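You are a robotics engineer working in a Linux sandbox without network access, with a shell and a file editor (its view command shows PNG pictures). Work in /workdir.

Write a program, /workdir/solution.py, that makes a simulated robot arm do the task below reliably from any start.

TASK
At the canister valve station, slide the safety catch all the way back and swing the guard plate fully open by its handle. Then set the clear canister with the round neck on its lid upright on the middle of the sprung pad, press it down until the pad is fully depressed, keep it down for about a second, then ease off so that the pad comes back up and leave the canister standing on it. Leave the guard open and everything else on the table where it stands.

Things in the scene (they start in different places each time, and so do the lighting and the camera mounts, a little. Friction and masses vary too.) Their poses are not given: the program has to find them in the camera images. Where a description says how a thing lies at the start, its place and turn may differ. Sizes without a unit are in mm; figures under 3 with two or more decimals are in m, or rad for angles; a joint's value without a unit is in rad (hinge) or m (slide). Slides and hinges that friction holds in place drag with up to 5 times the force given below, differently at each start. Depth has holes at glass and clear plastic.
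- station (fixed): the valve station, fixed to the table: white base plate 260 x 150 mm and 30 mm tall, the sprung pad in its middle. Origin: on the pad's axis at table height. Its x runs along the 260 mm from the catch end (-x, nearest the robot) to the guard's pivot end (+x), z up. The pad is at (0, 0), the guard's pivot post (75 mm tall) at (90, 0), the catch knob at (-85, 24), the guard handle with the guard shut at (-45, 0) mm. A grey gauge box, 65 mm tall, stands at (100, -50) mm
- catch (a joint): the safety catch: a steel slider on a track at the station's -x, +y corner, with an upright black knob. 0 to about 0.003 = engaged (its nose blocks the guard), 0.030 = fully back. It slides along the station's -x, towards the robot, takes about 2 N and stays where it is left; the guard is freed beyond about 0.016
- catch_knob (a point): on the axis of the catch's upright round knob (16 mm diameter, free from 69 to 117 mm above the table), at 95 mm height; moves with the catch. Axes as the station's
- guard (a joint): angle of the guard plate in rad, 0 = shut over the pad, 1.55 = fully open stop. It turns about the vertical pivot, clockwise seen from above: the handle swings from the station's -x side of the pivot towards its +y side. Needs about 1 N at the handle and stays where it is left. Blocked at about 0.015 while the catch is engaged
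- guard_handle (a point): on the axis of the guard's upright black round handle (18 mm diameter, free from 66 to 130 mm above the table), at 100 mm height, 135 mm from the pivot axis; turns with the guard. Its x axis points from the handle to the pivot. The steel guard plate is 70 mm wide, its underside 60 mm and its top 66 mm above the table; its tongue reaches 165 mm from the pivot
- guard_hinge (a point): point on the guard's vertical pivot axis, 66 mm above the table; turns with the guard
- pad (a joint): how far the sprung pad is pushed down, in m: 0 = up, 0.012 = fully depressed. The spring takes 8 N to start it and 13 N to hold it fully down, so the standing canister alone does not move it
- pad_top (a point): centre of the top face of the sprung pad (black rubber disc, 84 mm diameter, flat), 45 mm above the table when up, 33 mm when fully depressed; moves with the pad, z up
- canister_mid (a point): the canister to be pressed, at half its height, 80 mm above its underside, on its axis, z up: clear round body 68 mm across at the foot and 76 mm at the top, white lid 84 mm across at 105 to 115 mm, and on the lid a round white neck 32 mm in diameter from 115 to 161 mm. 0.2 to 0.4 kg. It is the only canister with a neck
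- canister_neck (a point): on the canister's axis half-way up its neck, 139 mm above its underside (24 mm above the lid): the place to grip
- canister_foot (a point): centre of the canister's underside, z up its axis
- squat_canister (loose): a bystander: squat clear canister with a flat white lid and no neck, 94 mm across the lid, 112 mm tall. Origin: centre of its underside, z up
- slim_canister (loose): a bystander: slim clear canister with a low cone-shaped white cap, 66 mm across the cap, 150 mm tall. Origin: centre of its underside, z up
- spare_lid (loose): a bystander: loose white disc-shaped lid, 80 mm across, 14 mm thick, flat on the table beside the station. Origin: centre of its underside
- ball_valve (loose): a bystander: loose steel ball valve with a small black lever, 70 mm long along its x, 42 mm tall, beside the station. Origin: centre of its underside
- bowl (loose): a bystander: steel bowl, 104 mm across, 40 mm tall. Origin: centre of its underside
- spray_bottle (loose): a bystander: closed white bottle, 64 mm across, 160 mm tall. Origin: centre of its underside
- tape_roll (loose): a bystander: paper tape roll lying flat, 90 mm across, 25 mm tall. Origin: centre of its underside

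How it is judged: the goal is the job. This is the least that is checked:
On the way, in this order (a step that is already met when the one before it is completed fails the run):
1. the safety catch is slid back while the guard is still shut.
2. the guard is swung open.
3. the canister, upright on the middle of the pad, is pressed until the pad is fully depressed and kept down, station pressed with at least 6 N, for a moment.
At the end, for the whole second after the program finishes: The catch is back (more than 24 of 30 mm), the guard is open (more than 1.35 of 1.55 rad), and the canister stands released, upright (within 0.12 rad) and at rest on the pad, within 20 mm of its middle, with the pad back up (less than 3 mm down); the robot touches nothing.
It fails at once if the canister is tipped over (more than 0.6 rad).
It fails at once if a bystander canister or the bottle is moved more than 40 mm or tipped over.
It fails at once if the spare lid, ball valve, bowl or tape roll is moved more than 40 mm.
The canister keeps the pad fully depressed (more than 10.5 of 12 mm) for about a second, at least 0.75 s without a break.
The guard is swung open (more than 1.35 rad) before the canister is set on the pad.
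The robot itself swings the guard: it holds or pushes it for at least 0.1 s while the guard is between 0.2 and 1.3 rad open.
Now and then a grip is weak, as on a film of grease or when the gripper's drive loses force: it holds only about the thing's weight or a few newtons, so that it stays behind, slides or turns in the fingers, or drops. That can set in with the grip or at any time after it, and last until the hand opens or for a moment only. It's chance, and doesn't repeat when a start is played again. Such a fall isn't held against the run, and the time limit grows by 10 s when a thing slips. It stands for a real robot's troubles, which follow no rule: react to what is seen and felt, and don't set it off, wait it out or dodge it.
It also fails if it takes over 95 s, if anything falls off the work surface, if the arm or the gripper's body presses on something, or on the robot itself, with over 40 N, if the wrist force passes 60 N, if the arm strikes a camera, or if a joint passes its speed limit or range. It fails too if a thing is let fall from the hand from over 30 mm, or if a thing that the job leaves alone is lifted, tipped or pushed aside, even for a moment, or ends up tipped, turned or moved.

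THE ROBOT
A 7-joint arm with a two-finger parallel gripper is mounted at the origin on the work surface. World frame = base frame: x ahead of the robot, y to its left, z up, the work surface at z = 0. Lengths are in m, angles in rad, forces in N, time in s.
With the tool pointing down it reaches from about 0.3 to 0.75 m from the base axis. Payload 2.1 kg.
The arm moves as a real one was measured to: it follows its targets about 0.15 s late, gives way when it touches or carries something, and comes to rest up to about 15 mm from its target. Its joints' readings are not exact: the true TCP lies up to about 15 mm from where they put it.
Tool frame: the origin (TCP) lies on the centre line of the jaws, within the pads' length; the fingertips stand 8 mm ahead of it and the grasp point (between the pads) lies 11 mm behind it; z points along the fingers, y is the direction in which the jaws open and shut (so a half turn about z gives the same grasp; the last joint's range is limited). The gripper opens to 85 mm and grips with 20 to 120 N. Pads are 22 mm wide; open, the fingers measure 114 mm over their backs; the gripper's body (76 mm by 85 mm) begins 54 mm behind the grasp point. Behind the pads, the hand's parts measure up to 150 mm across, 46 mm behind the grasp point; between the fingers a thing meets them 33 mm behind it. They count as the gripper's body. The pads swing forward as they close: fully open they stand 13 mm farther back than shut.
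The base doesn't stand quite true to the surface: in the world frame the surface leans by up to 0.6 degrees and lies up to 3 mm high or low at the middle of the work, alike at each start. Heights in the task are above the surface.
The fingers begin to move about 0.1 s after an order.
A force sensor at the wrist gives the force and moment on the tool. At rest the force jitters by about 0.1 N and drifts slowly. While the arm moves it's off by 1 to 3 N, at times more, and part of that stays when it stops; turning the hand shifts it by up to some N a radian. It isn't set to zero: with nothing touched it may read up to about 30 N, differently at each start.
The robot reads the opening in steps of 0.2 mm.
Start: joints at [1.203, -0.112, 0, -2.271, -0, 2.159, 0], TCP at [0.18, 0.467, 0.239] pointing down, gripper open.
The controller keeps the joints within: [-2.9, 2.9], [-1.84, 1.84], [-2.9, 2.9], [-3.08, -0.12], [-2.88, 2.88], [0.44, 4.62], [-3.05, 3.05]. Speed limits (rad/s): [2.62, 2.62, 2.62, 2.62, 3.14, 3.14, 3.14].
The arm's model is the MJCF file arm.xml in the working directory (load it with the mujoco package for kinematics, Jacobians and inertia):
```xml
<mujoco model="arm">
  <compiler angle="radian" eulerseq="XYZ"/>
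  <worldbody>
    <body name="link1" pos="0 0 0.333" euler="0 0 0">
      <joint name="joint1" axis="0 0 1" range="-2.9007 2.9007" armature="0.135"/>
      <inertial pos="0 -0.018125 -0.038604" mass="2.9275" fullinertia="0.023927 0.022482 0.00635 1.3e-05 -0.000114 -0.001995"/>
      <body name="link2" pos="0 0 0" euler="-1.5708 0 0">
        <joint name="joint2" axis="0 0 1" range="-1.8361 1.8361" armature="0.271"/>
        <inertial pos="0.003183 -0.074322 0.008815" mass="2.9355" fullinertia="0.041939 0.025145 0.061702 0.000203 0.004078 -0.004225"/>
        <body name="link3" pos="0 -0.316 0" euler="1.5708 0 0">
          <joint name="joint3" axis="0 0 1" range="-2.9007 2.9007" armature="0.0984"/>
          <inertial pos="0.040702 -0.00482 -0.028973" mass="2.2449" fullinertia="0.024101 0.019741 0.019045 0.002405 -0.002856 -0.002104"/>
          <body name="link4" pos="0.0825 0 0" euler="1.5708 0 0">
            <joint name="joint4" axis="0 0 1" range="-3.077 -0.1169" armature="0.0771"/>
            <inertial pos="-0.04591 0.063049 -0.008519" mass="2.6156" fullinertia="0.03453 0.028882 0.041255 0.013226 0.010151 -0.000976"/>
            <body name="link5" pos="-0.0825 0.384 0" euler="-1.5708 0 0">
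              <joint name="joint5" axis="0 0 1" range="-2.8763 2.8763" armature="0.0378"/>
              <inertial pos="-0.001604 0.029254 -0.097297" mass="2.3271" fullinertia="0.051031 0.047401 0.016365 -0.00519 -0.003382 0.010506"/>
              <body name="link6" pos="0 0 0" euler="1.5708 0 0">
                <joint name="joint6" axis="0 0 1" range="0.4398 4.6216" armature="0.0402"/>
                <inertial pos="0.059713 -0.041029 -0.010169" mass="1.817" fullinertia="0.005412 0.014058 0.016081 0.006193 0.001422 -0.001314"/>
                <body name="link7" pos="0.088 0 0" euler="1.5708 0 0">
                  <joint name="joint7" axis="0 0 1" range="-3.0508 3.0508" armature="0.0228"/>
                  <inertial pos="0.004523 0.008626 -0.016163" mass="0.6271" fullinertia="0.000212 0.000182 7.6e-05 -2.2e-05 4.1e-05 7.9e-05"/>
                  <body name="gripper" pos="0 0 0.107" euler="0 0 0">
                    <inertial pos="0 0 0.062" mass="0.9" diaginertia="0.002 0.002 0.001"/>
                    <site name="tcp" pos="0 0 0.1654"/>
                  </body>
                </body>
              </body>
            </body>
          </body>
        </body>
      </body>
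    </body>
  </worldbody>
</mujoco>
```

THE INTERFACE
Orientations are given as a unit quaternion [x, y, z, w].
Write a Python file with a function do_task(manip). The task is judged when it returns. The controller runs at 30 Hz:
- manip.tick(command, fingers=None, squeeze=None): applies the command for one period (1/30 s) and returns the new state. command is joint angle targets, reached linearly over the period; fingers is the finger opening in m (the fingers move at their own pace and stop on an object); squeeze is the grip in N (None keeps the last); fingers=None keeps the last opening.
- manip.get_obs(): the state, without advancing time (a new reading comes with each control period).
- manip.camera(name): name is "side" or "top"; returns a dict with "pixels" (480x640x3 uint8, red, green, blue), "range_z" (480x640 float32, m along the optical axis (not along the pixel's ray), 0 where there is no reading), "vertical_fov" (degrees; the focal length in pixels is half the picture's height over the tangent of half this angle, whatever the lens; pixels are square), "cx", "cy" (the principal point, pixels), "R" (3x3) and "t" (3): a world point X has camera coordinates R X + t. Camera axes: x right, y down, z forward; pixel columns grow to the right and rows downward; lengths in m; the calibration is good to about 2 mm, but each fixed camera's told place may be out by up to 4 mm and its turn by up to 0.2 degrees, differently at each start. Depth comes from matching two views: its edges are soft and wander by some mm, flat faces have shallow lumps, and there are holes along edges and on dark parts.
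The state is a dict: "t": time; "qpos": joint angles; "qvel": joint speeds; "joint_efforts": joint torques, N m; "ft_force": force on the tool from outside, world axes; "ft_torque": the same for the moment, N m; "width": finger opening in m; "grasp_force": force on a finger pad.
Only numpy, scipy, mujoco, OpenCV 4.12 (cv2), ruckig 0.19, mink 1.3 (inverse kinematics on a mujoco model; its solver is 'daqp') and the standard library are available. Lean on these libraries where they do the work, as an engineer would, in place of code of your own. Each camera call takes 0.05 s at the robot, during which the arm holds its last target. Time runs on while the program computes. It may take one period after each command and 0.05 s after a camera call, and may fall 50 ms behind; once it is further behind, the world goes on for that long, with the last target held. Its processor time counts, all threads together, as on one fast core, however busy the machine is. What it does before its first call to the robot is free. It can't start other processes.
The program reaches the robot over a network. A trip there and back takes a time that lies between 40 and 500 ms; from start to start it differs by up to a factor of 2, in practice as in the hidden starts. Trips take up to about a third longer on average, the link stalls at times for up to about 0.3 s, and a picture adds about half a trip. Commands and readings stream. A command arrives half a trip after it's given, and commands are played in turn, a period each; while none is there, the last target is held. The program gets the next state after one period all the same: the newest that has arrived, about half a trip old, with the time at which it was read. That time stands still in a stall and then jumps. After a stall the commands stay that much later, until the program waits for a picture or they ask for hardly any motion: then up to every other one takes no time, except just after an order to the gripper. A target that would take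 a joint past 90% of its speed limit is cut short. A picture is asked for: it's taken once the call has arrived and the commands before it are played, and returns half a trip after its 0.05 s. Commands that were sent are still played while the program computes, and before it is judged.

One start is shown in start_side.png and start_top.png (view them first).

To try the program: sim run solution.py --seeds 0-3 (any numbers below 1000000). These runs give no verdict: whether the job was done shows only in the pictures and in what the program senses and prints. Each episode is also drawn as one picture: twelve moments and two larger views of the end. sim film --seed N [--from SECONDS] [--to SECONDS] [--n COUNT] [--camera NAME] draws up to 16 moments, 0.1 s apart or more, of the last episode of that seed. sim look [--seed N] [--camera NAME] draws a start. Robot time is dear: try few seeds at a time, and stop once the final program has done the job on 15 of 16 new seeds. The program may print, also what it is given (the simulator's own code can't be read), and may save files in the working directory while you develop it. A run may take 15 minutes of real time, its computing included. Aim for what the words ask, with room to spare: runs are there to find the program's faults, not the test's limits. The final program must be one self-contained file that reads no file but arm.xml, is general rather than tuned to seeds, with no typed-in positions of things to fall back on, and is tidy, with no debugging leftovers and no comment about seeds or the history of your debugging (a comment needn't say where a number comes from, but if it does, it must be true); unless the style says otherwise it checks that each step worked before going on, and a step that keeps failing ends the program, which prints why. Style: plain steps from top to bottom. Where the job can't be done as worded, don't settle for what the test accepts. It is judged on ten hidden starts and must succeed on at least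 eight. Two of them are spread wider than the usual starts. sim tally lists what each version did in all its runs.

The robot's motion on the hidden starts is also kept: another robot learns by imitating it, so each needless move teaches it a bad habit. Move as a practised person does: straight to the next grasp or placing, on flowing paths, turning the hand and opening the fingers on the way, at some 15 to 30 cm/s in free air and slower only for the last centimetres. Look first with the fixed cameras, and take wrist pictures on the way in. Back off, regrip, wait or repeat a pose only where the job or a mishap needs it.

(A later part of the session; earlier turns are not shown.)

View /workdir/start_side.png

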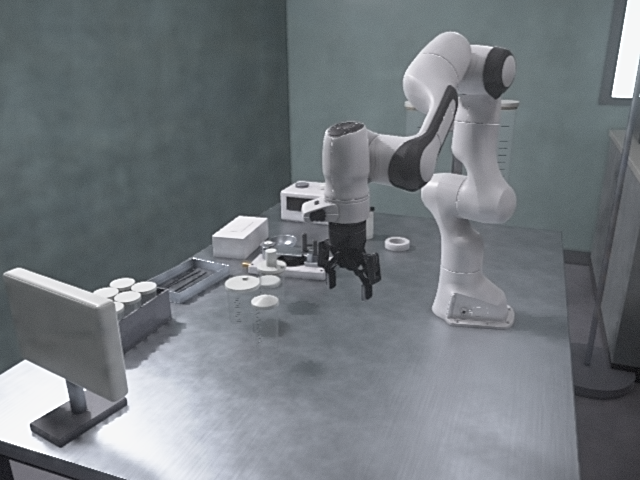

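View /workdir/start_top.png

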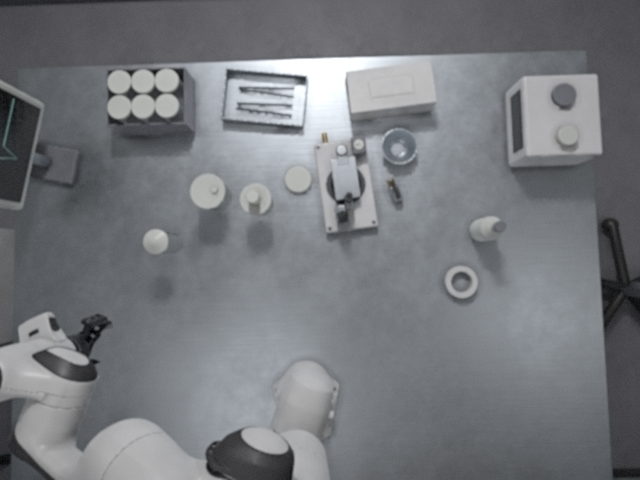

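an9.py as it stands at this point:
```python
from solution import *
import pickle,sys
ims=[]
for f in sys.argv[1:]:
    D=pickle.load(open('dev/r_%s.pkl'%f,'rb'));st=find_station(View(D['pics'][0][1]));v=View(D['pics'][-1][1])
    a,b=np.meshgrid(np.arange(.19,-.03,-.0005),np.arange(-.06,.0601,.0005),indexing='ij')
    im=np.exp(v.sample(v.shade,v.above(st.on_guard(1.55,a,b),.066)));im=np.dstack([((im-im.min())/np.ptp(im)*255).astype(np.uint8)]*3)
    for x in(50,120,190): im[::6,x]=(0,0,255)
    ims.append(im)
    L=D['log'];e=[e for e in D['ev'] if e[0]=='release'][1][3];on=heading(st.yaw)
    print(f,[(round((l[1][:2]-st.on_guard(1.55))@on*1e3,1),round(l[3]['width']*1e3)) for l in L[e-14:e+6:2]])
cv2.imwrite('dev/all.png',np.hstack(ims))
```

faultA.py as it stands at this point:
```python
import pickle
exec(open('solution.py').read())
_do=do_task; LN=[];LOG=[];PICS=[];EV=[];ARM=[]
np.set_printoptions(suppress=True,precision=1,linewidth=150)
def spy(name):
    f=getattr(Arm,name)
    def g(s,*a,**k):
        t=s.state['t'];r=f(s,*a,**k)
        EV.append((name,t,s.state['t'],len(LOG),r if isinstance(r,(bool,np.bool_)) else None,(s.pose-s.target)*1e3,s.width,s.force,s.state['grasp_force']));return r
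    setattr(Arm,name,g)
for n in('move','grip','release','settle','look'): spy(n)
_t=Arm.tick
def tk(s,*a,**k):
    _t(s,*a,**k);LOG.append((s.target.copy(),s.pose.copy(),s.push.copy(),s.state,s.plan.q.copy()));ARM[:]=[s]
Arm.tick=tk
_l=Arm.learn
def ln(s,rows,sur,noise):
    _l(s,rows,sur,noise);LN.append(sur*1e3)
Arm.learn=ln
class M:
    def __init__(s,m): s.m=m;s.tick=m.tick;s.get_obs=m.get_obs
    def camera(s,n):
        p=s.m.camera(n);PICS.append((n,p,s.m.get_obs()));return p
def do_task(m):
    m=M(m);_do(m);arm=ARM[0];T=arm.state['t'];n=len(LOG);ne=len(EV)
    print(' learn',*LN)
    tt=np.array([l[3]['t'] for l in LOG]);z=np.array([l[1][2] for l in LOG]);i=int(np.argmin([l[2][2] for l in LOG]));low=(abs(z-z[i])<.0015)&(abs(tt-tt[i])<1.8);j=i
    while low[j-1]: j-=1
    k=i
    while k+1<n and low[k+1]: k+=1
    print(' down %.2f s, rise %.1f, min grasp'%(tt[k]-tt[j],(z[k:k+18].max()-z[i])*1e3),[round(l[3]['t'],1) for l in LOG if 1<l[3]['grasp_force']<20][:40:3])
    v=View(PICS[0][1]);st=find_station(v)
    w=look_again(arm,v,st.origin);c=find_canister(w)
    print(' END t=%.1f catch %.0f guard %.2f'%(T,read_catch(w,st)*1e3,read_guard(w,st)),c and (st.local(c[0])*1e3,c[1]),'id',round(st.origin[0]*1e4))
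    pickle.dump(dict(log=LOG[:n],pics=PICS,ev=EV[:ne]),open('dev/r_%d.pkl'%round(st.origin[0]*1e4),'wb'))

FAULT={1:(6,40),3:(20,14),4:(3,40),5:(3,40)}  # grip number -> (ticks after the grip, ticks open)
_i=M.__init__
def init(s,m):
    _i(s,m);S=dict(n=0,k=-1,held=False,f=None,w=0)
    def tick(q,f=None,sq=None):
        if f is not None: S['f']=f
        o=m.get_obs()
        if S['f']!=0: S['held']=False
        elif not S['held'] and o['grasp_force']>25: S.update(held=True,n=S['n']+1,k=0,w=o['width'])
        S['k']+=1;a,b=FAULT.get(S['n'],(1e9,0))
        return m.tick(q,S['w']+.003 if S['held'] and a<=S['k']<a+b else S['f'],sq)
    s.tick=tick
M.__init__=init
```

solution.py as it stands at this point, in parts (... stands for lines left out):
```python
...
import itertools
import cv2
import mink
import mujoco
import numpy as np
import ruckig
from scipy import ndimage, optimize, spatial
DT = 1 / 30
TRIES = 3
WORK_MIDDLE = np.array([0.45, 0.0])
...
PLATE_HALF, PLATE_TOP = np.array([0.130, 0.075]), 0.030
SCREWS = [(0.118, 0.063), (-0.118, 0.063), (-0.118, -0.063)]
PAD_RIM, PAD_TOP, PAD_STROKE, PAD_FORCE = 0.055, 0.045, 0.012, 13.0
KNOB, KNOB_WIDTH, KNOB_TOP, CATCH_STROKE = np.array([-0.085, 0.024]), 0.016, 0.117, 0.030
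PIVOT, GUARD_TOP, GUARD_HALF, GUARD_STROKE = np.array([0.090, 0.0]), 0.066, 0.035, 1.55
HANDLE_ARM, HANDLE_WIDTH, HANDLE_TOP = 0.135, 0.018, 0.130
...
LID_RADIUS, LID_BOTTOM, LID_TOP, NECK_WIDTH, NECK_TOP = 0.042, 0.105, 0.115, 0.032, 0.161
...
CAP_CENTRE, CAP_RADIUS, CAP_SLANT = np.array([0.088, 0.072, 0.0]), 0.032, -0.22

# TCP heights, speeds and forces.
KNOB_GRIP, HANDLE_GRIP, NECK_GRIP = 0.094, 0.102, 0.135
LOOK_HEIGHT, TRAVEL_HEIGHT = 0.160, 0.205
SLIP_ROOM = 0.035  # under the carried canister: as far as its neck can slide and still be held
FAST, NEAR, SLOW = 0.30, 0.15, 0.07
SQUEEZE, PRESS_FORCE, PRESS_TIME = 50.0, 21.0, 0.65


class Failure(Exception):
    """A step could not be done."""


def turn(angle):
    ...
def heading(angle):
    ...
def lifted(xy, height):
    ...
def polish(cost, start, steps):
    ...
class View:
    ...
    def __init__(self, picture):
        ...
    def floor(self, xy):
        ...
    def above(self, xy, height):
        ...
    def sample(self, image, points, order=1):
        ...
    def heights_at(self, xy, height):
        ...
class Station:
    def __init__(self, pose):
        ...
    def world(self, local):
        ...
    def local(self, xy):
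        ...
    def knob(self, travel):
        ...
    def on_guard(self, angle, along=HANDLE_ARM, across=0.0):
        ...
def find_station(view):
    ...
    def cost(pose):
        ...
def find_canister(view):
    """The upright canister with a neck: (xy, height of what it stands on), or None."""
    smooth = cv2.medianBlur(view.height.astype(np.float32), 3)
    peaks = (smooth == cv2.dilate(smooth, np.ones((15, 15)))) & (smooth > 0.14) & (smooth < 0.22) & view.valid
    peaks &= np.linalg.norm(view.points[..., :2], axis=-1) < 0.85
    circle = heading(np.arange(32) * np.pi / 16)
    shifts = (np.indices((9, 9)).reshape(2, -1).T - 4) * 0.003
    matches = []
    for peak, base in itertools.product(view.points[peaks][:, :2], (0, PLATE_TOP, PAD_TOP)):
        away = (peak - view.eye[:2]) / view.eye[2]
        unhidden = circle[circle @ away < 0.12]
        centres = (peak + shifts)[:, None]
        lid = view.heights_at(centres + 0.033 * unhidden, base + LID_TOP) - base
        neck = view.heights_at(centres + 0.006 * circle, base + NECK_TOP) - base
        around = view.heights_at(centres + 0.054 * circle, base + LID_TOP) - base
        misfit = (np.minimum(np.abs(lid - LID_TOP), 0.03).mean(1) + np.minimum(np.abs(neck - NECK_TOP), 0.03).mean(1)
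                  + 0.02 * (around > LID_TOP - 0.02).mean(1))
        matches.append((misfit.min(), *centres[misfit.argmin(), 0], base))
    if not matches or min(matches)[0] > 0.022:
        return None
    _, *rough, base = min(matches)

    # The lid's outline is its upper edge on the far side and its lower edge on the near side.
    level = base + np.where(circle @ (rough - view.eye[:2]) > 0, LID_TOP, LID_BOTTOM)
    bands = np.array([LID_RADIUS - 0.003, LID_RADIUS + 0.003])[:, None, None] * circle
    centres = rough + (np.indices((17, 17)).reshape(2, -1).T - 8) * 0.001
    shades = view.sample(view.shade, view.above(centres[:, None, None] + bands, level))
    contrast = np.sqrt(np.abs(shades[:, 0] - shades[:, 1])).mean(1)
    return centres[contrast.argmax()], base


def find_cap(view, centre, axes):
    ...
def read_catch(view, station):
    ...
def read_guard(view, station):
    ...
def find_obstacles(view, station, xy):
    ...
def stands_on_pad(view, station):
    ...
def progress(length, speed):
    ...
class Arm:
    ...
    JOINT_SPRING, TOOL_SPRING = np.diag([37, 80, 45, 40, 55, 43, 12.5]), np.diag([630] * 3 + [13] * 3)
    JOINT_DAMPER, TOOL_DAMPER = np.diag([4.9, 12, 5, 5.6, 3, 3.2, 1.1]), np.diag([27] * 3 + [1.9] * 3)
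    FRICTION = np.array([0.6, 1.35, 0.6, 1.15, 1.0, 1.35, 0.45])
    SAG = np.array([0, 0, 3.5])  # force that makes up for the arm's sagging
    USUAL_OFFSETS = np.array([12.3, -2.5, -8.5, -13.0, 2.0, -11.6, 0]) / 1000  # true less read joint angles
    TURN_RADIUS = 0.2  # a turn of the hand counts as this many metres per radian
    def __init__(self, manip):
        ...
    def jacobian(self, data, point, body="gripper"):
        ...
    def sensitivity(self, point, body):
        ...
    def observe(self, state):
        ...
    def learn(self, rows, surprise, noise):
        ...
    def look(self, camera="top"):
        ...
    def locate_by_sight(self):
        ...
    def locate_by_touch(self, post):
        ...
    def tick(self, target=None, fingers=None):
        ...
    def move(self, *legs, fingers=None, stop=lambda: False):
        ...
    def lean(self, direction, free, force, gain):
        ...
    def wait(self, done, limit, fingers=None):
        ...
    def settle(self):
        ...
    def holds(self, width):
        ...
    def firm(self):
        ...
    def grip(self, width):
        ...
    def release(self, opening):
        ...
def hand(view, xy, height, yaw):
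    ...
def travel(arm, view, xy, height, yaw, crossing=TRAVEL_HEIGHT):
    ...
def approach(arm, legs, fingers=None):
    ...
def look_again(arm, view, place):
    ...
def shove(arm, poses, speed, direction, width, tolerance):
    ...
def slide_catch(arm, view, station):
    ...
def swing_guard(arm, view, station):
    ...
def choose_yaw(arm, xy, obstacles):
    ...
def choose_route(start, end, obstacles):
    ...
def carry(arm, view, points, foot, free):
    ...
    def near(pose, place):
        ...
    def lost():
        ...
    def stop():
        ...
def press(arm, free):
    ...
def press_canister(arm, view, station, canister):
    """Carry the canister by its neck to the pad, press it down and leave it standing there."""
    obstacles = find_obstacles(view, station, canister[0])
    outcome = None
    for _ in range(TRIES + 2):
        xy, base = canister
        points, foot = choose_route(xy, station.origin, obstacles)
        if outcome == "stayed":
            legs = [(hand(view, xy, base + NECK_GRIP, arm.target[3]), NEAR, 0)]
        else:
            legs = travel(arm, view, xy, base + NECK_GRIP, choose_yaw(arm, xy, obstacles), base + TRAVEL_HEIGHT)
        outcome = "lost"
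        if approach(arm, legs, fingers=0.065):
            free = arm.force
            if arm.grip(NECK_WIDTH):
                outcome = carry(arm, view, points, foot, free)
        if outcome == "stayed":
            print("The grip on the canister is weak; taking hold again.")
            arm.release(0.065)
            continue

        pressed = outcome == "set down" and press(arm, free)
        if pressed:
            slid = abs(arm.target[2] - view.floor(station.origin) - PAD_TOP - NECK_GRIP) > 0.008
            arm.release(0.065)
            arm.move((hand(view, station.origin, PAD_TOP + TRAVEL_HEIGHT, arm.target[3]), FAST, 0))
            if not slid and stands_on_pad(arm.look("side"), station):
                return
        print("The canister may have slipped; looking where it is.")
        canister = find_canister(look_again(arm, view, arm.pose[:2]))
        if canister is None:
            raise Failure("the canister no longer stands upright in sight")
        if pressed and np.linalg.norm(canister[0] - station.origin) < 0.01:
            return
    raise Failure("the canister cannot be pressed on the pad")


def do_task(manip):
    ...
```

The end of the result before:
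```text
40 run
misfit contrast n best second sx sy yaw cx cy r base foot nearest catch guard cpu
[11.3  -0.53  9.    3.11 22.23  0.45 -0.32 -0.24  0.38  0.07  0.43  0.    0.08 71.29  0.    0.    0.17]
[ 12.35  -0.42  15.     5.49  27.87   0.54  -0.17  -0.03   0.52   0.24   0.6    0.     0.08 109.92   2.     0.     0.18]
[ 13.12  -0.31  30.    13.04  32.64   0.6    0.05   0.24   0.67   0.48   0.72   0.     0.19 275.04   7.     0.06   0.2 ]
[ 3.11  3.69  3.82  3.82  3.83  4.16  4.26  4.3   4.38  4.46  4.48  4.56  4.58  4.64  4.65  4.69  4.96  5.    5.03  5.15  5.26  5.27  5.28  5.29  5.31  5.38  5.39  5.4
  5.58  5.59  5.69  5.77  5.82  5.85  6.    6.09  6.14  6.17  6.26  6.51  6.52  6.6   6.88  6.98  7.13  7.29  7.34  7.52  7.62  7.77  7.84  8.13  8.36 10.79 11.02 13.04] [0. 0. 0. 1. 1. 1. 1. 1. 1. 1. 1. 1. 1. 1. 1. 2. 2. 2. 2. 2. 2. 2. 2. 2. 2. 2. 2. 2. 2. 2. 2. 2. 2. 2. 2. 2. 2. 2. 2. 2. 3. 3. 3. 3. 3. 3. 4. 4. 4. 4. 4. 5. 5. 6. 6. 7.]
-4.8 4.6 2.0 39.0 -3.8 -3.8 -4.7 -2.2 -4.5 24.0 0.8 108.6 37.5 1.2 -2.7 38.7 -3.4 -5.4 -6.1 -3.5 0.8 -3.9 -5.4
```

```bash
cd /workdir; python - <<'E'
s=open('/workdir/solution.py').read()
def rep(a,b,n=1):
    global s
    assert s.count(a)==n,a
    s=s.replace(a,b)
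rep("min(matches)[0] > 0.022","min(matches)[0] > 0.019")
rep("            slid = abs(arm.target[2] - view.floor(station.origin) - PAD_TOP - NECK_GRIP) > 0.008\n","            slid = abs(arm.pose[2] - view.floor(station.origin) - PAD_TOP - NECK_GRIP) > 0.010\n")
rep("if not slid and","if not slid and")
open('/workdir/solution.py','w').write(s)
E
python - <<'E'
import pickle,glob
from solution import *
for f in '5483 5314 5658 5219 4621 5832 5319 5254 4884 5600 5372 5494'.split():
    D=pickle.load(open('dev/r_%s.pkl'%f,'rb'));v=View(D['pics'][0][1]);k=[i for i,e in enumerate(D['ev']) if e[0]=='release'][-1];e=D['ev'][k]
    l=[l for l in D['log'] if l[3]['t']<=e[1]][-1];print(round((l[1][2]-v.floor(l[1][:2])-PAD_TOP-NECK_GRIP)*1e3,1),end=' ')
E
sed -n '/the steps/,$p' solution.py
```

```text
-4.9 35.3 -6.1 -7.6 -7.3 -4.8 -5.5 -7.8 -3.5 -5.4 -7.3 -8.1 # ---------------------------------------------------------------- the steps

def hand(view, xy, height, yaw):
    """The hand pose at a height above the table."""
    return np.r_[view.above(np.asarray(xy), height), yaw]


def travel(arm, view, xy, height, yaw, crossing=TRAVEL_HEIGHT):
    """Legs that rise above the things on the table, cross to xy and come down to a height."""
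    up = np.r_[arm.target[:2], max(arm.target[2], view.floor(arm.target[:2]) + crossing), arm.target[3]]
    return [(up, FAST, 0), (hand(view, xy, crossing, yaw), FAST, 0.03), (hand(view, xy, height, yaw), NEAR, 0.03)]


def approach(arm, legs, fingers=None):
    """Run legs that end at a grip; False if the fingers land on something."""
    free = arm.force
    return arm.move(*legs, fingers=fingers, stop=lambda: arm.force[2] - free[2] > 15)


def look_again(arm, view, place):
    """After a mishap: let go, swing the arm out of the top camera's sight of a place, and look."""
    arm.release(0.07)
    bearing = np.arctan2(place[1], place[0])
    bearing += 0.65 if bearing < 0.15 else -0.8
    crossing = TRAVEL_HEIGHT + PAD_TOP
    arm.move(*travel(arm, view, 0.42 * heading(bearing), crossing, arm.target[3], crossing)[:2])
    return arm.look()


def shove(arm, poses, speed, direction, width, tolerance):
    """Drive a gripped post through the poses and lean it on its stop; True if the stop is felt there."""
    if not arm.move((poses, speed, 0), stop=lambda: not arm.holds(width)):
        return False
    sliding, direction = arm.force, np.r_[direction, 0]
    for _ in range(round(1.5 / DT)):
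        felt = arm.lean(direction, sliding, 10, gain=6)
        short = (arm.target - arm.pose)[:3] @ direction
        if not arm.holds(width) or short < -0.02:
            return False
        if felt > 5 and arm.speed < 0.01 and short < tolerance:
            return True
    return False


def slide_catch(arm, view, station):
    """Pinch the knob from above and draw it back against its stop."""
    yaw = station.yaw - 0.2  # keeps both fingers away from the guard's handle
    back, position = -heading(station.yaw), 0.0015
    for _ in range(TRIES):
        knob = station.knob(position)
        arm.move(*travel(arm, view, knob, LOOK_HEIGHT, yaw), fingers=0.05)
        arm.locate_by_sight()
        if approach(arm, [(hand(view, knob, KNOB_GRIP, yaw), NEAR, 0)]) and arm.grip(KNOB_WIDTH):
            arm.locate_by_touch(knob)
            end = np.r_[arm.pose[:2] + (CATCH_STROKE - position + 0.005) * back, arm.target[2:]]
            if shove(arm, end, SLOW, back, KNOB_WIDTH, tolerance=0.008):
                arm.release(0.065)
                return
        position = read_catch(look_again(arm, view, station.origin), station)
        print(f"The catch's stop was not felt; the catch is seen {position * 1000:.0f} mm back.")
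        if position > CATCH_STROKE - 0.0015:
            return
    raise Failure("the catch does not slide back")


def swing_guard(arm, view, station):
    """Take the handle and turn with it about the pivot as far as the open stop."""
    pivot, angle = station.world(PIVOT), 0.0
    onward = heading(station.yaw + np.pi / 2 - GUARD_STROKE)
    for _ in range(TRIES):
        handle, yaw = station.on_guard(angle), station.yaw - angle
        if arm.target[2] < LOOK_HEIGHT:  # still at the knob: the handle enters the open jaws from the side
            legs = [(hand(view, handle, HANDLE_GRIP, yaw), NEAR, 0)]
        else:
            legs = travel(arm, view, handle, HANDLE_GRIP, yaw)
        if approach(arm, legs, fingers=0.065) and arm.grip(HANDLE_WIDTH):
            if angle == 0:
                arm.locate_by_touch(handle)
            spoke = arm.pose[:2] - pivot
            arc = [hand(view, pivot + turn(-swept) @ spoke, HANDLE_GRIP, yaw - swept)
                   for swept in np.linspace(0, GUARD_STROKE - angle, 60)[1:]]
            if shove(arm, arc, FAST, onward, HANDLE_WIDTH, tolerance=0.009):
                arm.locate_by_touch(station.on_guard(GUARD_STROKE))
                arm.release(0.05)
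                return
        angle = read_guard(look_again(arm, view, station.origin), station)
        print(f"The guard's stop was not felt; the guard is seen {angle:.2f} rad open.")
        if angle > GUARD_STROKE - 0.055:
            return
    raise Failure("the guard does not swing open")


def choose_yaw(arm, xy, obstacles):
    """The yaw for gripping the neck: little turning, and the fingers clear of tall neighbours."""
    yaws = np.arctan2(xy[1], xy[0]) - np.linspace(-0.8, 2.3, 32)
    tall = obstacles[obstacles[:, 2] > LID_TOP + 0.005, :2] - xy
    fingers = heading(yaws + np.pi / 2)[:, None, None] * np.array([-0.055, 0.055])[:, None, None]
    room = np.linalg.norm(fingers - tall, axis=-1).min((1, 2))
    return yaws[np.argmax(np.minimum(room, 0.045) - 0.005 * np.abs(yaws - arm.target[3]))]


def choose_route(start, end, obstacles):
    """A short, low way for the canister: its points and the height of the foot along it."""
    share = np.linspace(0, 1, 40)[:, None]
    sideways = turn(np.pi / 2) @ (end - start)
    at_ends = np.minimum(*(np.linalg.norm(obstacles[:, :2] - point, axis=1) for point in (start, end)))
    room = np.minimum(LID_RADIUS + 0.025, at_ends - 0.003)
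    routes = []
    for bow in np.linspace(-0.3, 0.3, 13):
        points = start + share * (end - start) + 4 * bow * share * (1 - share) * sideways
        distance = spatial.KDTree(points).query(obstacles[:, :2])[0]
        foot = obstacles[distance < room, 2].max(initial=PAD_TOP) + SLIP_ROOM
        length = np.linalg.norm(np.diff(points, axis=0), axis=1).sum()
        too_close = np.linalg.norm(points, axis=1).min() < 0.3
        routes.append((length + 2 * foot + too_close, points, foot))
    return min(routes, key=lambda route: route[0])[1:]


def carry(arm, view, points, foot, free):
    """Take the gripped canister along the points and lower it onto the pad.

    Returns "set down", "stayed" (the grip failed before the canister left its place) or "lost".
    """
    pick, yaw = arm.target, arm.target[3]
    route = [hand(view, point, foot + NECK_GRIP, yaw) for point in points]
    over, seat = (hand(view, points[-1], PAD_TOP + NECK_GRIP + gap, yaw) for gap in (SLIP_ROOM, -0.008))

    def near(pose, place):
        return np.linalg.norm((pose - place)[:2]) < 0.01

    def lost():
        return arm.width < NECK_WIDTH / 2

    def stop():
        slipping = not arm.firm() and near(arm.target, pick)
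        landed = near(arm.pose, seat) and arm.force[2] - free[2] > PAD_FORCE
        return lost() or slipping or landed

    arm.move((route[0], 0.2, 0), (route[1:], FAST, 0.025), (over, 0.2, 0.02), (seat, SLOW, 0.012), stop=stop)
    if near(arm.target, seat) and not lost():
        return "set down"
    if np.linalg.norm((arm.target - pick)[:2]) > 0.025:
        return "lost"
    arm.wait(lost, 0.2)
    if not lost():
        arm.move((pick, SLOW, 0), stop=lambda: lost() or arm.force[2] - free[2] > 10)
    return "lost" if lost() and not near(arm.target, pick) else "stayed"


def press(arm, free):
    """Press the held canister down on the pad, keep it there and ease off; True if all that was felt."""
    since = None
    for _ in range(round(6 / DT)):
        load = arm.lean(np.array([0, 0, -1.0]), free, PRESS_FORCE, gain=2.3)
        if not arm.holds(NECK_WIDTH):
            return False
        if load < PAD_FORCE + 1:
            since = None
        elif since is None:
            since = arm.state["t"]
        elif arm.state["t"] - since > PRESS_TIME:
            break
    else:
        return False
    push, start, bottom = arm.push, arm.target, arm.pose[2]
    for share in progress(0.02, 0.05):
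        arm.push = (1 - share) * push
        arm.tick(start + [0, 0, share * (bottom + PAD_STROKE - 0.002 - start[2]), 0])
    return arm.wait(lambda: arm.pose[2] - bottom > PAD_STROKE - 0.005, 1.0)


def press_canister(arm, view, station, canister):
    """Carry the canister by its neck to the pad, press it down and leave it standing there."""
    obstacles = find_obstacles(view, station, canister[0])
    outcome = None
    for _ in range(TRIES + 2):
        xy, base = canister
        points, foot = choose_route(xy, station.origin, obstacles)
        if outcome == "stayed":
            legs = [(hand(view, xy, base + NECK_GRIP, arm.target[3]), NEAR, 0)]
        else:
            legs = travel(arm, view, xy, base + NECK_GRIP, choose_yaw(arm, xy, obstacles), base + TRAVEL_HEIGHT)
        outcome = "lost"
        if approach(arm, legs, fingers=0.065):
            free = arm.force
            if arm.grip(NECK_WIDTH):
                outcome = carry(arm, view, points, foot, free)
        if outcome == "stayed":
            print("The grip on the canister is weak; taking hold again.")
            arm.release(0.065)
            continue

        pressed = outcome == "set down" and press(arm, free)
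        if pressed:
            slid = abs(arm.pose[2] - view.floor(station.origin) - PAD_TOP - NECK_GRIP) > 0.010
            arm.release(0.065)
            arm.move((hand(view, station.origin, PAD_TOP + TRAVEL_HEIGHT, arm.target[3]), FAST, 0))
            if not slid and stands_on_pad(arm.look("side"), station):
                return
        print("The canister may have slipped; looking where it is.")
        canister = find_canister(look_again(arm, view, arm.pose[:2]))
        if canister is None:
            raise Failure("the canister no longer stands upright in sight")
        if pressed and np.linalg.norm(canister[0] - station.origin) < 0.01:
            return
    raise Failure("the canister cannot be pressed on the pad")


def do_task(manip):
    arm = Arm(manip)
    try:
        view = arm.look()
        station = find_station(view)
        canister = find_canister(view)
        if canister is None:
            raise Failure("the canister with the neck is not to be seen")
        slide_catch(arm, view, station)
        swing_guard(arm, view, station)
        press_canister(arm, view, station, canister)
        print("Done: catch back, guard open, canister pressed and standing on the pad.")
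    except Failure as failure:
        print(f"Stopped: {failure}.")
```

```bash
cd /workdir; python - <<'E'
s=open('/workdir/solution.py').read()
def rep(a,b,n=1):
    global s
    assert s.count(a)==n,a
    s=s.replace(a,b)
a=s.index("def press(");b=s.index("def do_task")
s=s[:a]+'''def press(arm, free):
    """Press the held canister down on the pad, keep it there and ease off.

    Returns the hand's z with the pad down, or None if the press or the pad's rise was not felt.
    """
    since = None
    for _ in range(round(6 / DT)):
        load = arm.lean(np.array([0, 0, -1.0]), free, PRESS_FORCE, gain=2.3)
        if not arm.holds(NECK_WIDTH):
            return None
        if load < PAD_FORCE + 1:
            since = None
        elif since is None:
            since = arm.state["t"]
        elif arm.state["t"] - since > PRESS_TIME:
            break
    else:
        return None
    push, start, bottom = arm.push, arm.target, arm.pose[2]
    for share in progress(0.02, 0.05):
        arm.push = (1 - share) * push
        arm.tick(start + [0, 0, share * (bottom + PAD_STROKE - 0.002 - start[2]), 0])
    return bottom if arm.wait(lambda: arm.pose[2] - bottom > PAD_STROKE - 0.005, 1.0) else None


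def press_canister(arm, view, station, canister):
    """Carry the canister by its neck to the pad, press it down and leave it standing there."""
    obstacles = find_obstacles(view, station, canister[0])
    usual_bottom = view.floor(station.origin) + PAD_TOP - PAD_STROKE + NECK_GRIP
    outcome = None
    for _ in range(TRIES + 2):
        xy, base = canister
        points, foot = choose_route(xy, station.origin, obstacles)
        if outcome == "stayed":
            legs = [(hand(view, xy, base + NECK_GRIP, arm.target[3]), NEAR, 0)]
        else:
            legs = travel(arm, view, xy, base + NECK_GRIP, choose_yaw(arm, xy, obstacles), base + TRAVEL_HEIGHT)
        arrived = approach(arm, legs, fingers=0.065)
        free = arm.force
        outcome = carry(arm, view, points, foot, free) if arrived and arm.grip(NECK_WIDTH) else "lost"
        if outcome == "stayed":
            print("The grip on the canister is weak; taking hold again.")
            arm.release(0.065)
            continue

        bottom = press(arm, free) if outcome == "set down" else None
        if bottom is not None:
            arm.release(0.065)
            arm.move((hand(view, station.origin, PAD_TOP + TRAVEL_HEIGHT, arm.target[3]), FAST, 0))
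            if abs(bottom - usual_bottom) < 0.008 and stands_on_pad(arm.look("side"), station):
                return
        print("The canister may have slipped; looking where it is.")
        canister = find_canister(look_again(arm, view, arm.pose[:2]))
        if canister is None:
            raise Failure("the canister no longer stands upright in sight")
        if bottom is not None and np.linalg.norm(canister[0] - station.origin) < 0.012:
            return
    raise Failure("the canister cannot be pressed on the pad")


'''+s[b:]
rep("SQUEEZE, PRESS_FORCE, PRESS_TIME = 50.0, 21.0, 0.65","SQUEEZE, PRESS_FORCE = 50.0, 21.0\nPRESS_TIME = 0.65  # at force; building up and easing off keep the pad down for half a second more")
rep("            if angle == 0:\n","            if attempt == 0:  # later its place is known only roughly\n")
rep("""    for _ in range(TRIES):
        handle, yaw""","""    for attempt in range(TRIES):
        handle, yaw""")
open('/workdir/solution.py','w').write(s)
f=open('faultA.py').read().replace("{1:(6,40),3:(20,14),4:(3,40),5:(3,40)}","{2:(22,60,.06),4:(14,3,.0015)}").replace("a,b=FAULT.get(S['n'],(1e9,0))","a,b,c=FAULT.get(S['n'],(1e9,0,0))").replace("S['w']+.003","S['w']+c")
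open('faultB.py','w').write(f)
E
sim run faultB.py --seeds 24-25
```

```text
seed 24: ran (33.96 s, 0.45 s of it while the program computed)
  peaks (forces smoothed over 0.04 s; joint_speed as a share of its limit): {'wrist_N': 22.53, 'joint_speed': 0.62}
  printed:
    The guard's stop was not felt; the guard is seen 0.89 rad open.
    The grip on the canister is weak; taking hold again.
    Done: catch back, guard open, canister pressed and standing on the pad.
     learn [-1.8  3.7 -1.5] [1.2] [0.3] [-1.9]
     down 1.33 s, rise 13.3, min grasp [6.4, 8.8, 8.9, 9.0, 15.5, 22.0]
     END t=30.3 catch 30 guard 1.52 (array([-4.1,  5.4]), 0.045) id 5100
seed 25: ran (34.78 s, 0.43 s of it while the program computed)
  peaks (forces smoothed over 0.04 s; joint_speed as a share of its limit): {'wrist_N': 21.46, 'joint_speed': 0.63}
  printed:
    The guard's stop was not felt; the guard is seen 1.23 rad open.
    The grip on the canister is weak; taking hold again.
    Done: catch back, guard open, canister pressed and standing on the pad.
     learn [-1.2 -0.5 -0.5] [-0.7] [-0.8] [-3.4]
     down 1.20 s, rise 13.4, min grasp [7.6, 8.9, 9.0, 9.1, 9.2, 9.3, 9.5, 9.7, 9.8, 15.3, 22.9]
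     END t=31.2 catch 30 guard 1.52 (array([-3.2,  5.1]), 0.045) id 4677
seed 24 drawn, picture: /workdir/pics/film_86_24.png
seed 25 drawn, picture: /workdir/pics/film_86_25.png
2 run
```

```bash
cd /workdir; cat >> wrap.py <<'E'
    a=np.where(v.valid&w.valid,w.height-v.height,0);arm_px=ndimage.binary_dilation((w.height>.22)|(v.height>.2),iterations=14)
    keep=~arm_px&(np.linalg.norm(v.points[...,:2]-st.origin,axis=-1)<.75)&(np.linalg.norm(v.points[...,:2]-find_canister(v)[0],axis=-1)>.1)
    l=st.local(v.points[...,:2]);keep&=~((abs(l[...,0])<.16)&(abs(l[...,1])<.09))&~((abs(l[...,0]-.1)<.07)&(l[...,1]>0)&(l[...,1]<.2))
    print(' changed px',int(ndimage.binary_erosion((abs(a)>.012)&keep,iterations=1).sum()))
E
sim run wrap.py --seeds 200-207 | grep -v 'drawn\|printed'; sim run wrap.py --seeds 208-215 | grep -v 'drawn\|printed'
```

```text
seed 200: ran (22.85 s, 0.49 s of it while the program computed)
  peaks (forces smoothed over 0.04 s; joint_speed as a share of its limit): {'wrist_N': 21.25, 'joint_speed': 0.59}
    Done: catch back, guard open, canister pressed and standing on the pad.
     learn [-2.3 -3.6  1.3] [-0.3] [-0.3] [-2.5]
     down 1.31 s, rise 12.9, min grasp [7.7]
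     END t=19.1 catch 30 guard 1.48 (array([-4.8,  2.2]), 0.045) id 5724
     changed px 219
seed 201: ran (23.91 s, 0.47 s of it while the program computed)
  peaks (forces smoothed over 0.04 s; joint_speed as a share of its limit): {'wrist_N': 22.65, 'joint_speed': 0.62}
    Done: catch back, guard open, canister pressed and standing on the pad.
     learn [ 1.6  0.4 -0.2] [0.9] [0.4] [-1.2]
     down 1.20 s, rise 12.8, min grasp [4.6]
     END t=20.1 catch 30 guard 1.48 (array([-3.9,  3.1]), 0.045) id 5124
     changed px 78
seed 202: ran (24.87 s, 0.46 s of it while the program computed)
  peaks (forces smoothed over 0.04 s; joint_speed as a share of its limit): {'wrist_N': 21.66, 'joint_speed': 0.61}
    Done: catch back, guard open, canister pressed and standing on the pad.
     learn [ 0.8 -1.2  0. ] [-0.2] [0.1] [-0.6]
     down 1.28 s, rise 13.2, min grasp [7.8]
     END t=21.0 catch 30 guard 1.51 (array([-3.7,  1.8]), 0.045) id 5607
     changed px 141
seed 203: ran (24.82 s, 0.47 s of it while the program computed)
  peaks (forces smoothed over 0.04 s; joint_speed as a share of its limit): {'wrist_N': 24.91, 'joint_speed': 0.6}
    Done: catch back, guard open, canister pressed and standing on the pad.
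     learn [-0.2  2.7  1.1] [2.] [-0.2] [-2.7]
     down 1.30 s, rise 13.3, min grasp [4.7]
     END t=21.1 catch 30 guard 1.52 (array([-6.4,  0.5]), 0.045) id 5543
     changed px 53
seed 204: ran (23.86 s, 0.48 s of it while the program computed)
  peaks (forces smoothed over 0.04 s; joint_speed as a share of its limit): {'wrist_N': 24.94, 'joint_speed': 0.6}
    Done: catch back, guard open, canister pressed and standing on the pad.
     learn [ 2.9 -2.7 -0.5] [-0.8] [-1.5] [-1.]
     down 1.28 s, rise 12.5, min grasp [4.4]
     END t=20.3 catch 30 guard 1.50 (array([-3. ,  0.3]), 0.045) id 5044
     changed px 67
seed 205: ran (23.6 s, 0.45 s of it while the program computed)
  peaks (forces smoothed over 0.04 s; joint_speed as a share of its limit): {'wrist_N': 22.2, 'joint_speed': 0.61}
    Done: catch back, guard open, canister pressed and standing on the pad.
     learn [0.3 1.7 0.4] [1.1] [0.6] [-0.5]
     down 1.23 s, rise 13.6, min grasp [5.2]
     END t=19.7 catch 30 guard 1.51 (array([-3.8,  2.4]), 0.045) id 5427
     changed px 285
seed 206: ran (26.07 s, 0.48 s of it while the program computed)
  peaks (forces smoothed over 0.04 s; joint_speed as a share of its limit): {'wrist_N': 26.33, 'joint_speed': 0.6}
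    Done: catch back, guard open, canister pressed and standing on the pad.
     learn [ 1.1  0.4 -1.4] [1.1] [0.5] [-1.8]
     down 1.41 s, rise 12.9, min grasp [4.9]
     END t=22.2 catch 30 guard 1.49 (array([-3.2,  3.7]), 0.045) id 5757
     changed px 148
seed 207: ran (22.34 s, 0.49 s of it while the program computed)
  peaks (forces smoothed over 0.04 s; joint_speed as a share of its limit): {'wrist_N': 20.61, 'joint_speed': 0.6}
    Done: catch back, guard open, canister pressed and standing on the pad.
     learn [-3.  -0.4  0.9] [1.3] [0.7] [-2.4]
     down 1.20 s, rise 13.4, min grasp [4.6]
     END t=18.6 catch 30 guard 1.51 (array([-4.6,  2.8]), 0.045) id 5772
     changed px 99
8 run
seed 208: ran (23.97 s, 0.5 s of it while the program computed)
  peaks (forces smoothed over 0.04 s; joint_speed as a share of its limit): {'wrist_N': 25.38, 'joint_speed': 0.62}
    Done: catch back, guard open, canister pressed and standing on the pad.
     learn [ 0.4 -1.2 -0.1] [-0.7] [-0.2] [-2.4]
     down 1.37 s, rise 13.2, min grasp [6.1]
     END t=20.3 catch 30 guard 1.52 (array([-4.1,  2.6]), 0.045) id 5253
     changed px 111
seed 209: ran (24.55 s, 0.51 s of it while the program computed)
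  peaks (forces smoothed over 0.04 s; joint_speed as a share of its limit): {'wrist_N': 24.32, 'joint_speed': 0.58}
    Done: catch back, guard open, canister pressed and standing on the pad.
     learn [ 0.2 -4.8 -0.7] [-0.7] [-0.7] [-0.5]
     down 1.32 s, rise 13.1, min grasp [4.8]
     END t=20.8 catch 30 guard 1.52 (array([-3.8,  3.3]), 0.045) id 6003
     changed px 102
seed 210: ran (24.89 s, 0.52 s of it while the program computed)
  peaks (forces smoothed over 0.04 s; joint_speed as a share of its limit): {'wrist_N': 21.93, 'joint_speed': 0.62}
    Done: catch back, guard open, canister pressed and standing on the pad.
     learn [ 0.1 -6.3  1.7] [-2.3] [-1.1] [-3.]
     down 1.51 s, rise 12.8, min grasp [5.0]
     END t=21.1 catch 30 guard 1.54 (array([-2.3,  5. ]), 0.045) id 5533
     changed px 99
seed 211: ran (26.87 s, 0.49 s of it while the program computed)
  peaks (forces smoothed over 0.04 s; joint_speed as a share of its limit): {'wrist_N': 24.54, 'joint_speed': 0.62}
    Done: catch back, guard open, canister pressed and standing on the pad.
     learn [-3.6 -2.4  0. ] [0.1] [0.1] [-2.9]
     down 1.29 s, rise 13.7, min grasp [5.4]
     END t=23.0 catch 30 guard 1.55 (array([-5.5,  4.6]), 0.045) id 5119
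     changed px 150
seed 212: ran (23.9 s, 0.47 s of it while the program computed)
  peaks (forces smoothed over 0.04 s; joint_speed as a share of its limit): {'wrist_N': 24.89, 'joint_speed': 0.59}
    Done: catch back, guard open, canister pressed and standing on the pad.
     learn [ 1.2 -2.3  0.3] [0.] [-0.3] [-0.1]
     down 1.37 s, rise 13.5, min grasp [5.1]
     END t=20.1 catch 30 guard 1.55 (array([-1.6,  3.6]), 0.045) id 5306
     changed px 55
seed 213: ran (22.05 s, 0.49 s of it while the program computed)
  peaks (forces smoothed over 0.04 s; joint_speed as a share of its limit): {'wrist_N': 20.04, 'joint_speed': 0.61}
    Done: catch back, guard open, canister pressed and standing on the pad.
     learn [-1.8  1.   1.8] [1.6] [-0.6] [-4.6]
     down 1.20 s, rise 12.6, min grasp [4.5]
     END t=18.4 catch 30 guard 1.51 (array([-1.9,  5.9]), 0.045) id 5052
     changed px 48
seed 214: ran (24.96 s, 0.43 s of it while the program computed)
  peaks (forces smoothed over 0.04 s; joint_speed as a share of its limit): {'wrist_N': 26.27, 'joint_speed': 0.63}
    Done: catch back, guard open, canister pressed and standing on the pad.
     learn [-2.  -2.1 -0.4] [1.] [-0.] [-1.6]
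     down 1.17 s, rise 13.0, min grasp [6.5, 13.9]
     END t=21.4 catch 30 guard 1.55 (array([-3.3,  4.6]), 0.045) id 4721
     changed px 105
seed 215: ran (24.67 s, 0.47 s of it while the program computed)
  peaks (forces smoothed over 0.04 s; joint_speed as a share of its limit): {'wrist_N': 25.17, 'joint_speed': 0.62}
    Done: catch back, guard open, canister pressed and standing on the pad.
     learn [-0.   1.3  0.2] [-0.] [-0.3] [-1.5]
     down 1.34 s, rise 13.1, min grasp [7.8]
     END t=20.9 catch 30 guard 1.50 (array([-1.4,  3.4]), 0.045) id 5281
     changed px 79
8 run
```

```bash
cd /workdir; IDS="5724 5124 5607 5543 5044 5427 5757 5772 5253 6003 5533 5119 5306 5052 4721 5281"; python an9.py 5724 5124 5757 5044 5281 >/dev/null; cp dev/all.png dev/g.png; python - $IDS <<'E'
import pickle,cv2,numpy as np,sys
r=[]
for f in sys.argv[1:]:
    D=pickle.load(open('dev/r_%s.pkl'%f,'rb'));s=np.s_[70:330,80:550]
    a,b=[cv2.cvtColor(D['pics'][k][1]['pixels'][s],cv2.COLOR_RGB2GRAY).astype(float) for k in(0,-1)];b*=np.median(a/(b+1));k=230/np.percentile(a,99)
    r.append(np.clip(np.dstack([b,b,a])*k,0,255).astype(np.uint8))
g=cv2.imread('dev/g.png')[:300];g=np.hstack([g,np.zeros((300,1880-g.shape[1],3),np.uint8)])
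cv2.imwrite('dev/all.png',np.vstack([np.hstack(r[i*4:i*4+4]) for i in range(4)]+[g]))
E
sim run solution.py --seeds 300-301; sim tally | tail -30; python -m pyflakes solution.py 2>&1 | head; awk 'length>120' solution.py
```

View /workdir/dev/all.png

```text
seed 300: ran (21.65 s, 0.17 s of it while the program computed)
  peaks (forces smoothed over 0.04 s; joint_speed as a share of its limit): {'wrist_N': 19.16, 'joint_speed': 0.61}
  printed:
    Done: catch back, guard open, canister pressed and standing on the pad.
seed 301: ran (21.56 s, 0.17 s of it while the program computed)
  peaks (forces smoothed over 0.04 s; joint_speed as a share of its limit): {'wrist_N': 20.64, 'joint_speed': 0.61}
  printed:
    Done: catch back, guard open, canister pressed and standing on the pad.
seed 300 drawn, picture: /workdir/pics/film_104_300.png
seed 301 drawn, picture: /workdir/pics/film_104_301.png
2 run
version 1, cap.py: 4 runs, on seeds 0-3; peak wrist force 0 N, highest fall 0 mm, largest shift of a thing to be left alone 0 mm
version 2, cap.py: 12 runs, on seeds 4-15; peak wrist force 0 N, highest fall 0 mm, largest shift of a thing to be left alone 0 mm
version 3, exp1.py: 4 runs, on seeds 0-3; peak wrist force 1 N, highest fall 0 mm, largest shift of a thing to be left alone 0 mm
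version 4, wrap.py: 6 runs, on seeds 0-5; peak wrist force 29 N, highest fall 0 mm, largest shift of a thing to be left alone 0 mm
version 5, wrap.py: 12 runs, on seeds 6-17; peak wrist force 25 N, highest fall 0 mm, largest shift of a thing to be left alone 0 mm
version 6, faultA.py: 2 runs, on seeds 18-19; peak wrist force 25 N, highest fall 0 mm, largest shift of a thing to be left alone 0 mm
version 7, faultC.py: 4 runs, on seeds 20-23; peak wrist force 25 N, highest fall 105 mm, largest shift of a thing to be left alone 220 mm
version 8, cap1.py: 40 runs, on seeds 100-139; peak wrist force 0 N, highest fall 0 mm, largest shift of a thing to be left alone 0 mm
version 9, faultB.py: 2 runs, on seeds 24-25; peak wrist force 22 N, highest fall 33 mm, largest shift of a thing to be left alone 0 mm
version 10, wrap.py: 16 runs, on seeds 200-215; peak wrist force 26 N, highest fall 0 mm, largest shift of a thing to be left alone 0 mm
version 11, solution.py as it stands: 2 runs, on seeds 300-301; peak wrist force 21 N, highest fall 0 mm, largest shift of a thing to be left alone 0 mm
```

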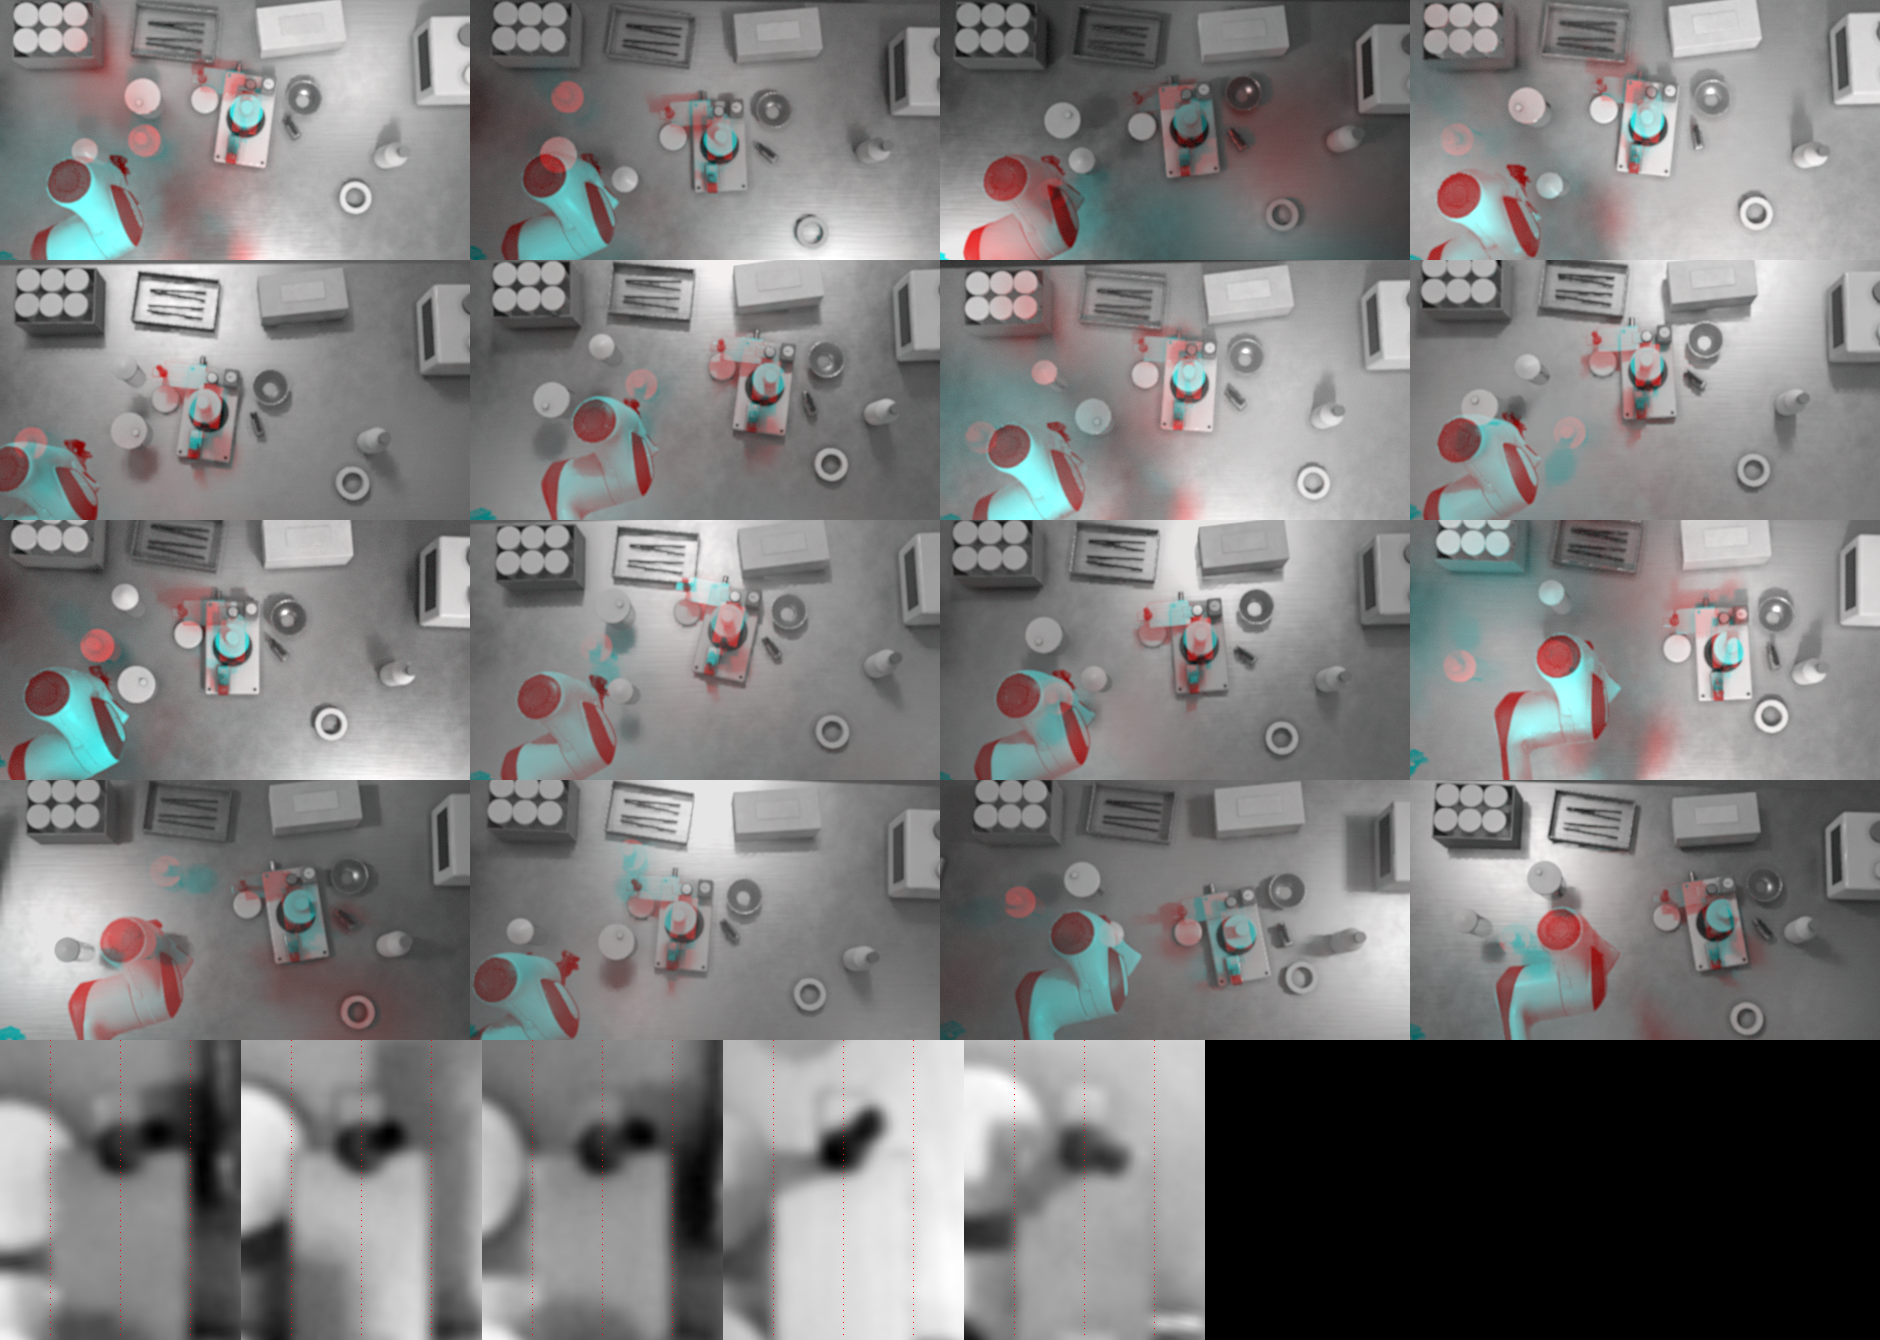

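```bash
cd /workdir; for f in *.py; do [ $f = solution.py ] || mv $f dev/; done; rm -rf __pycache__; ls; grep -n '#' solution.py; grep -n 'open(\|seed' solution.py
```

```text
arm.xml
dev
pics
solution.py
start_side.png
start_top.png
20:# Station, in its own frame (m, rad).
28:# Canister.
31:# The dark, slanted cap on the wrist, in the frame of link 6.
34:# TCP heights, speeds and forces.
37:SLIP_ROOM = 0.035  # under the carried canister: as far as its neck can slide and still be held
40:PRESS_TIME = 0.65  # at force; building up and easing off keep the pad down for half a second more
70:# ---------------------------------------------------------------- seeing
192:    # The lid's outline is its upper edge on the far side and its lower edge on the near side.
263:# ---------------------------------------------------------------- moving
282:    SAG = np.array([0, 0, 3.5])  # force that makes up for the arm's sagging
283:    USUAL_OFFSETS = np.array([12.3, -2.5, -8.5, -13.0, 2.0, -11.6, 0]) / 1000  # true less read joint angles
284:    TURN_RADIUS = 0.2  # a turn of the hand counts as this many metres per radian
293:        # What sets the seen hand apart from the read one: seven joint offsets and a shift of the camera.
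294:        # The commands take up each new estimate gradually.
439:# ---------------------------------------------------------------- the steps
485:    yaw = station.yaw - 0.2  # keeps both fingers away from the guard's handle
510:        if arm.target[2] < LOOK_HEIGHT:  # still at the knob: the handle enters the open jaws from the side
515:            if attempt == 0:  # later its place is known only roughly
```

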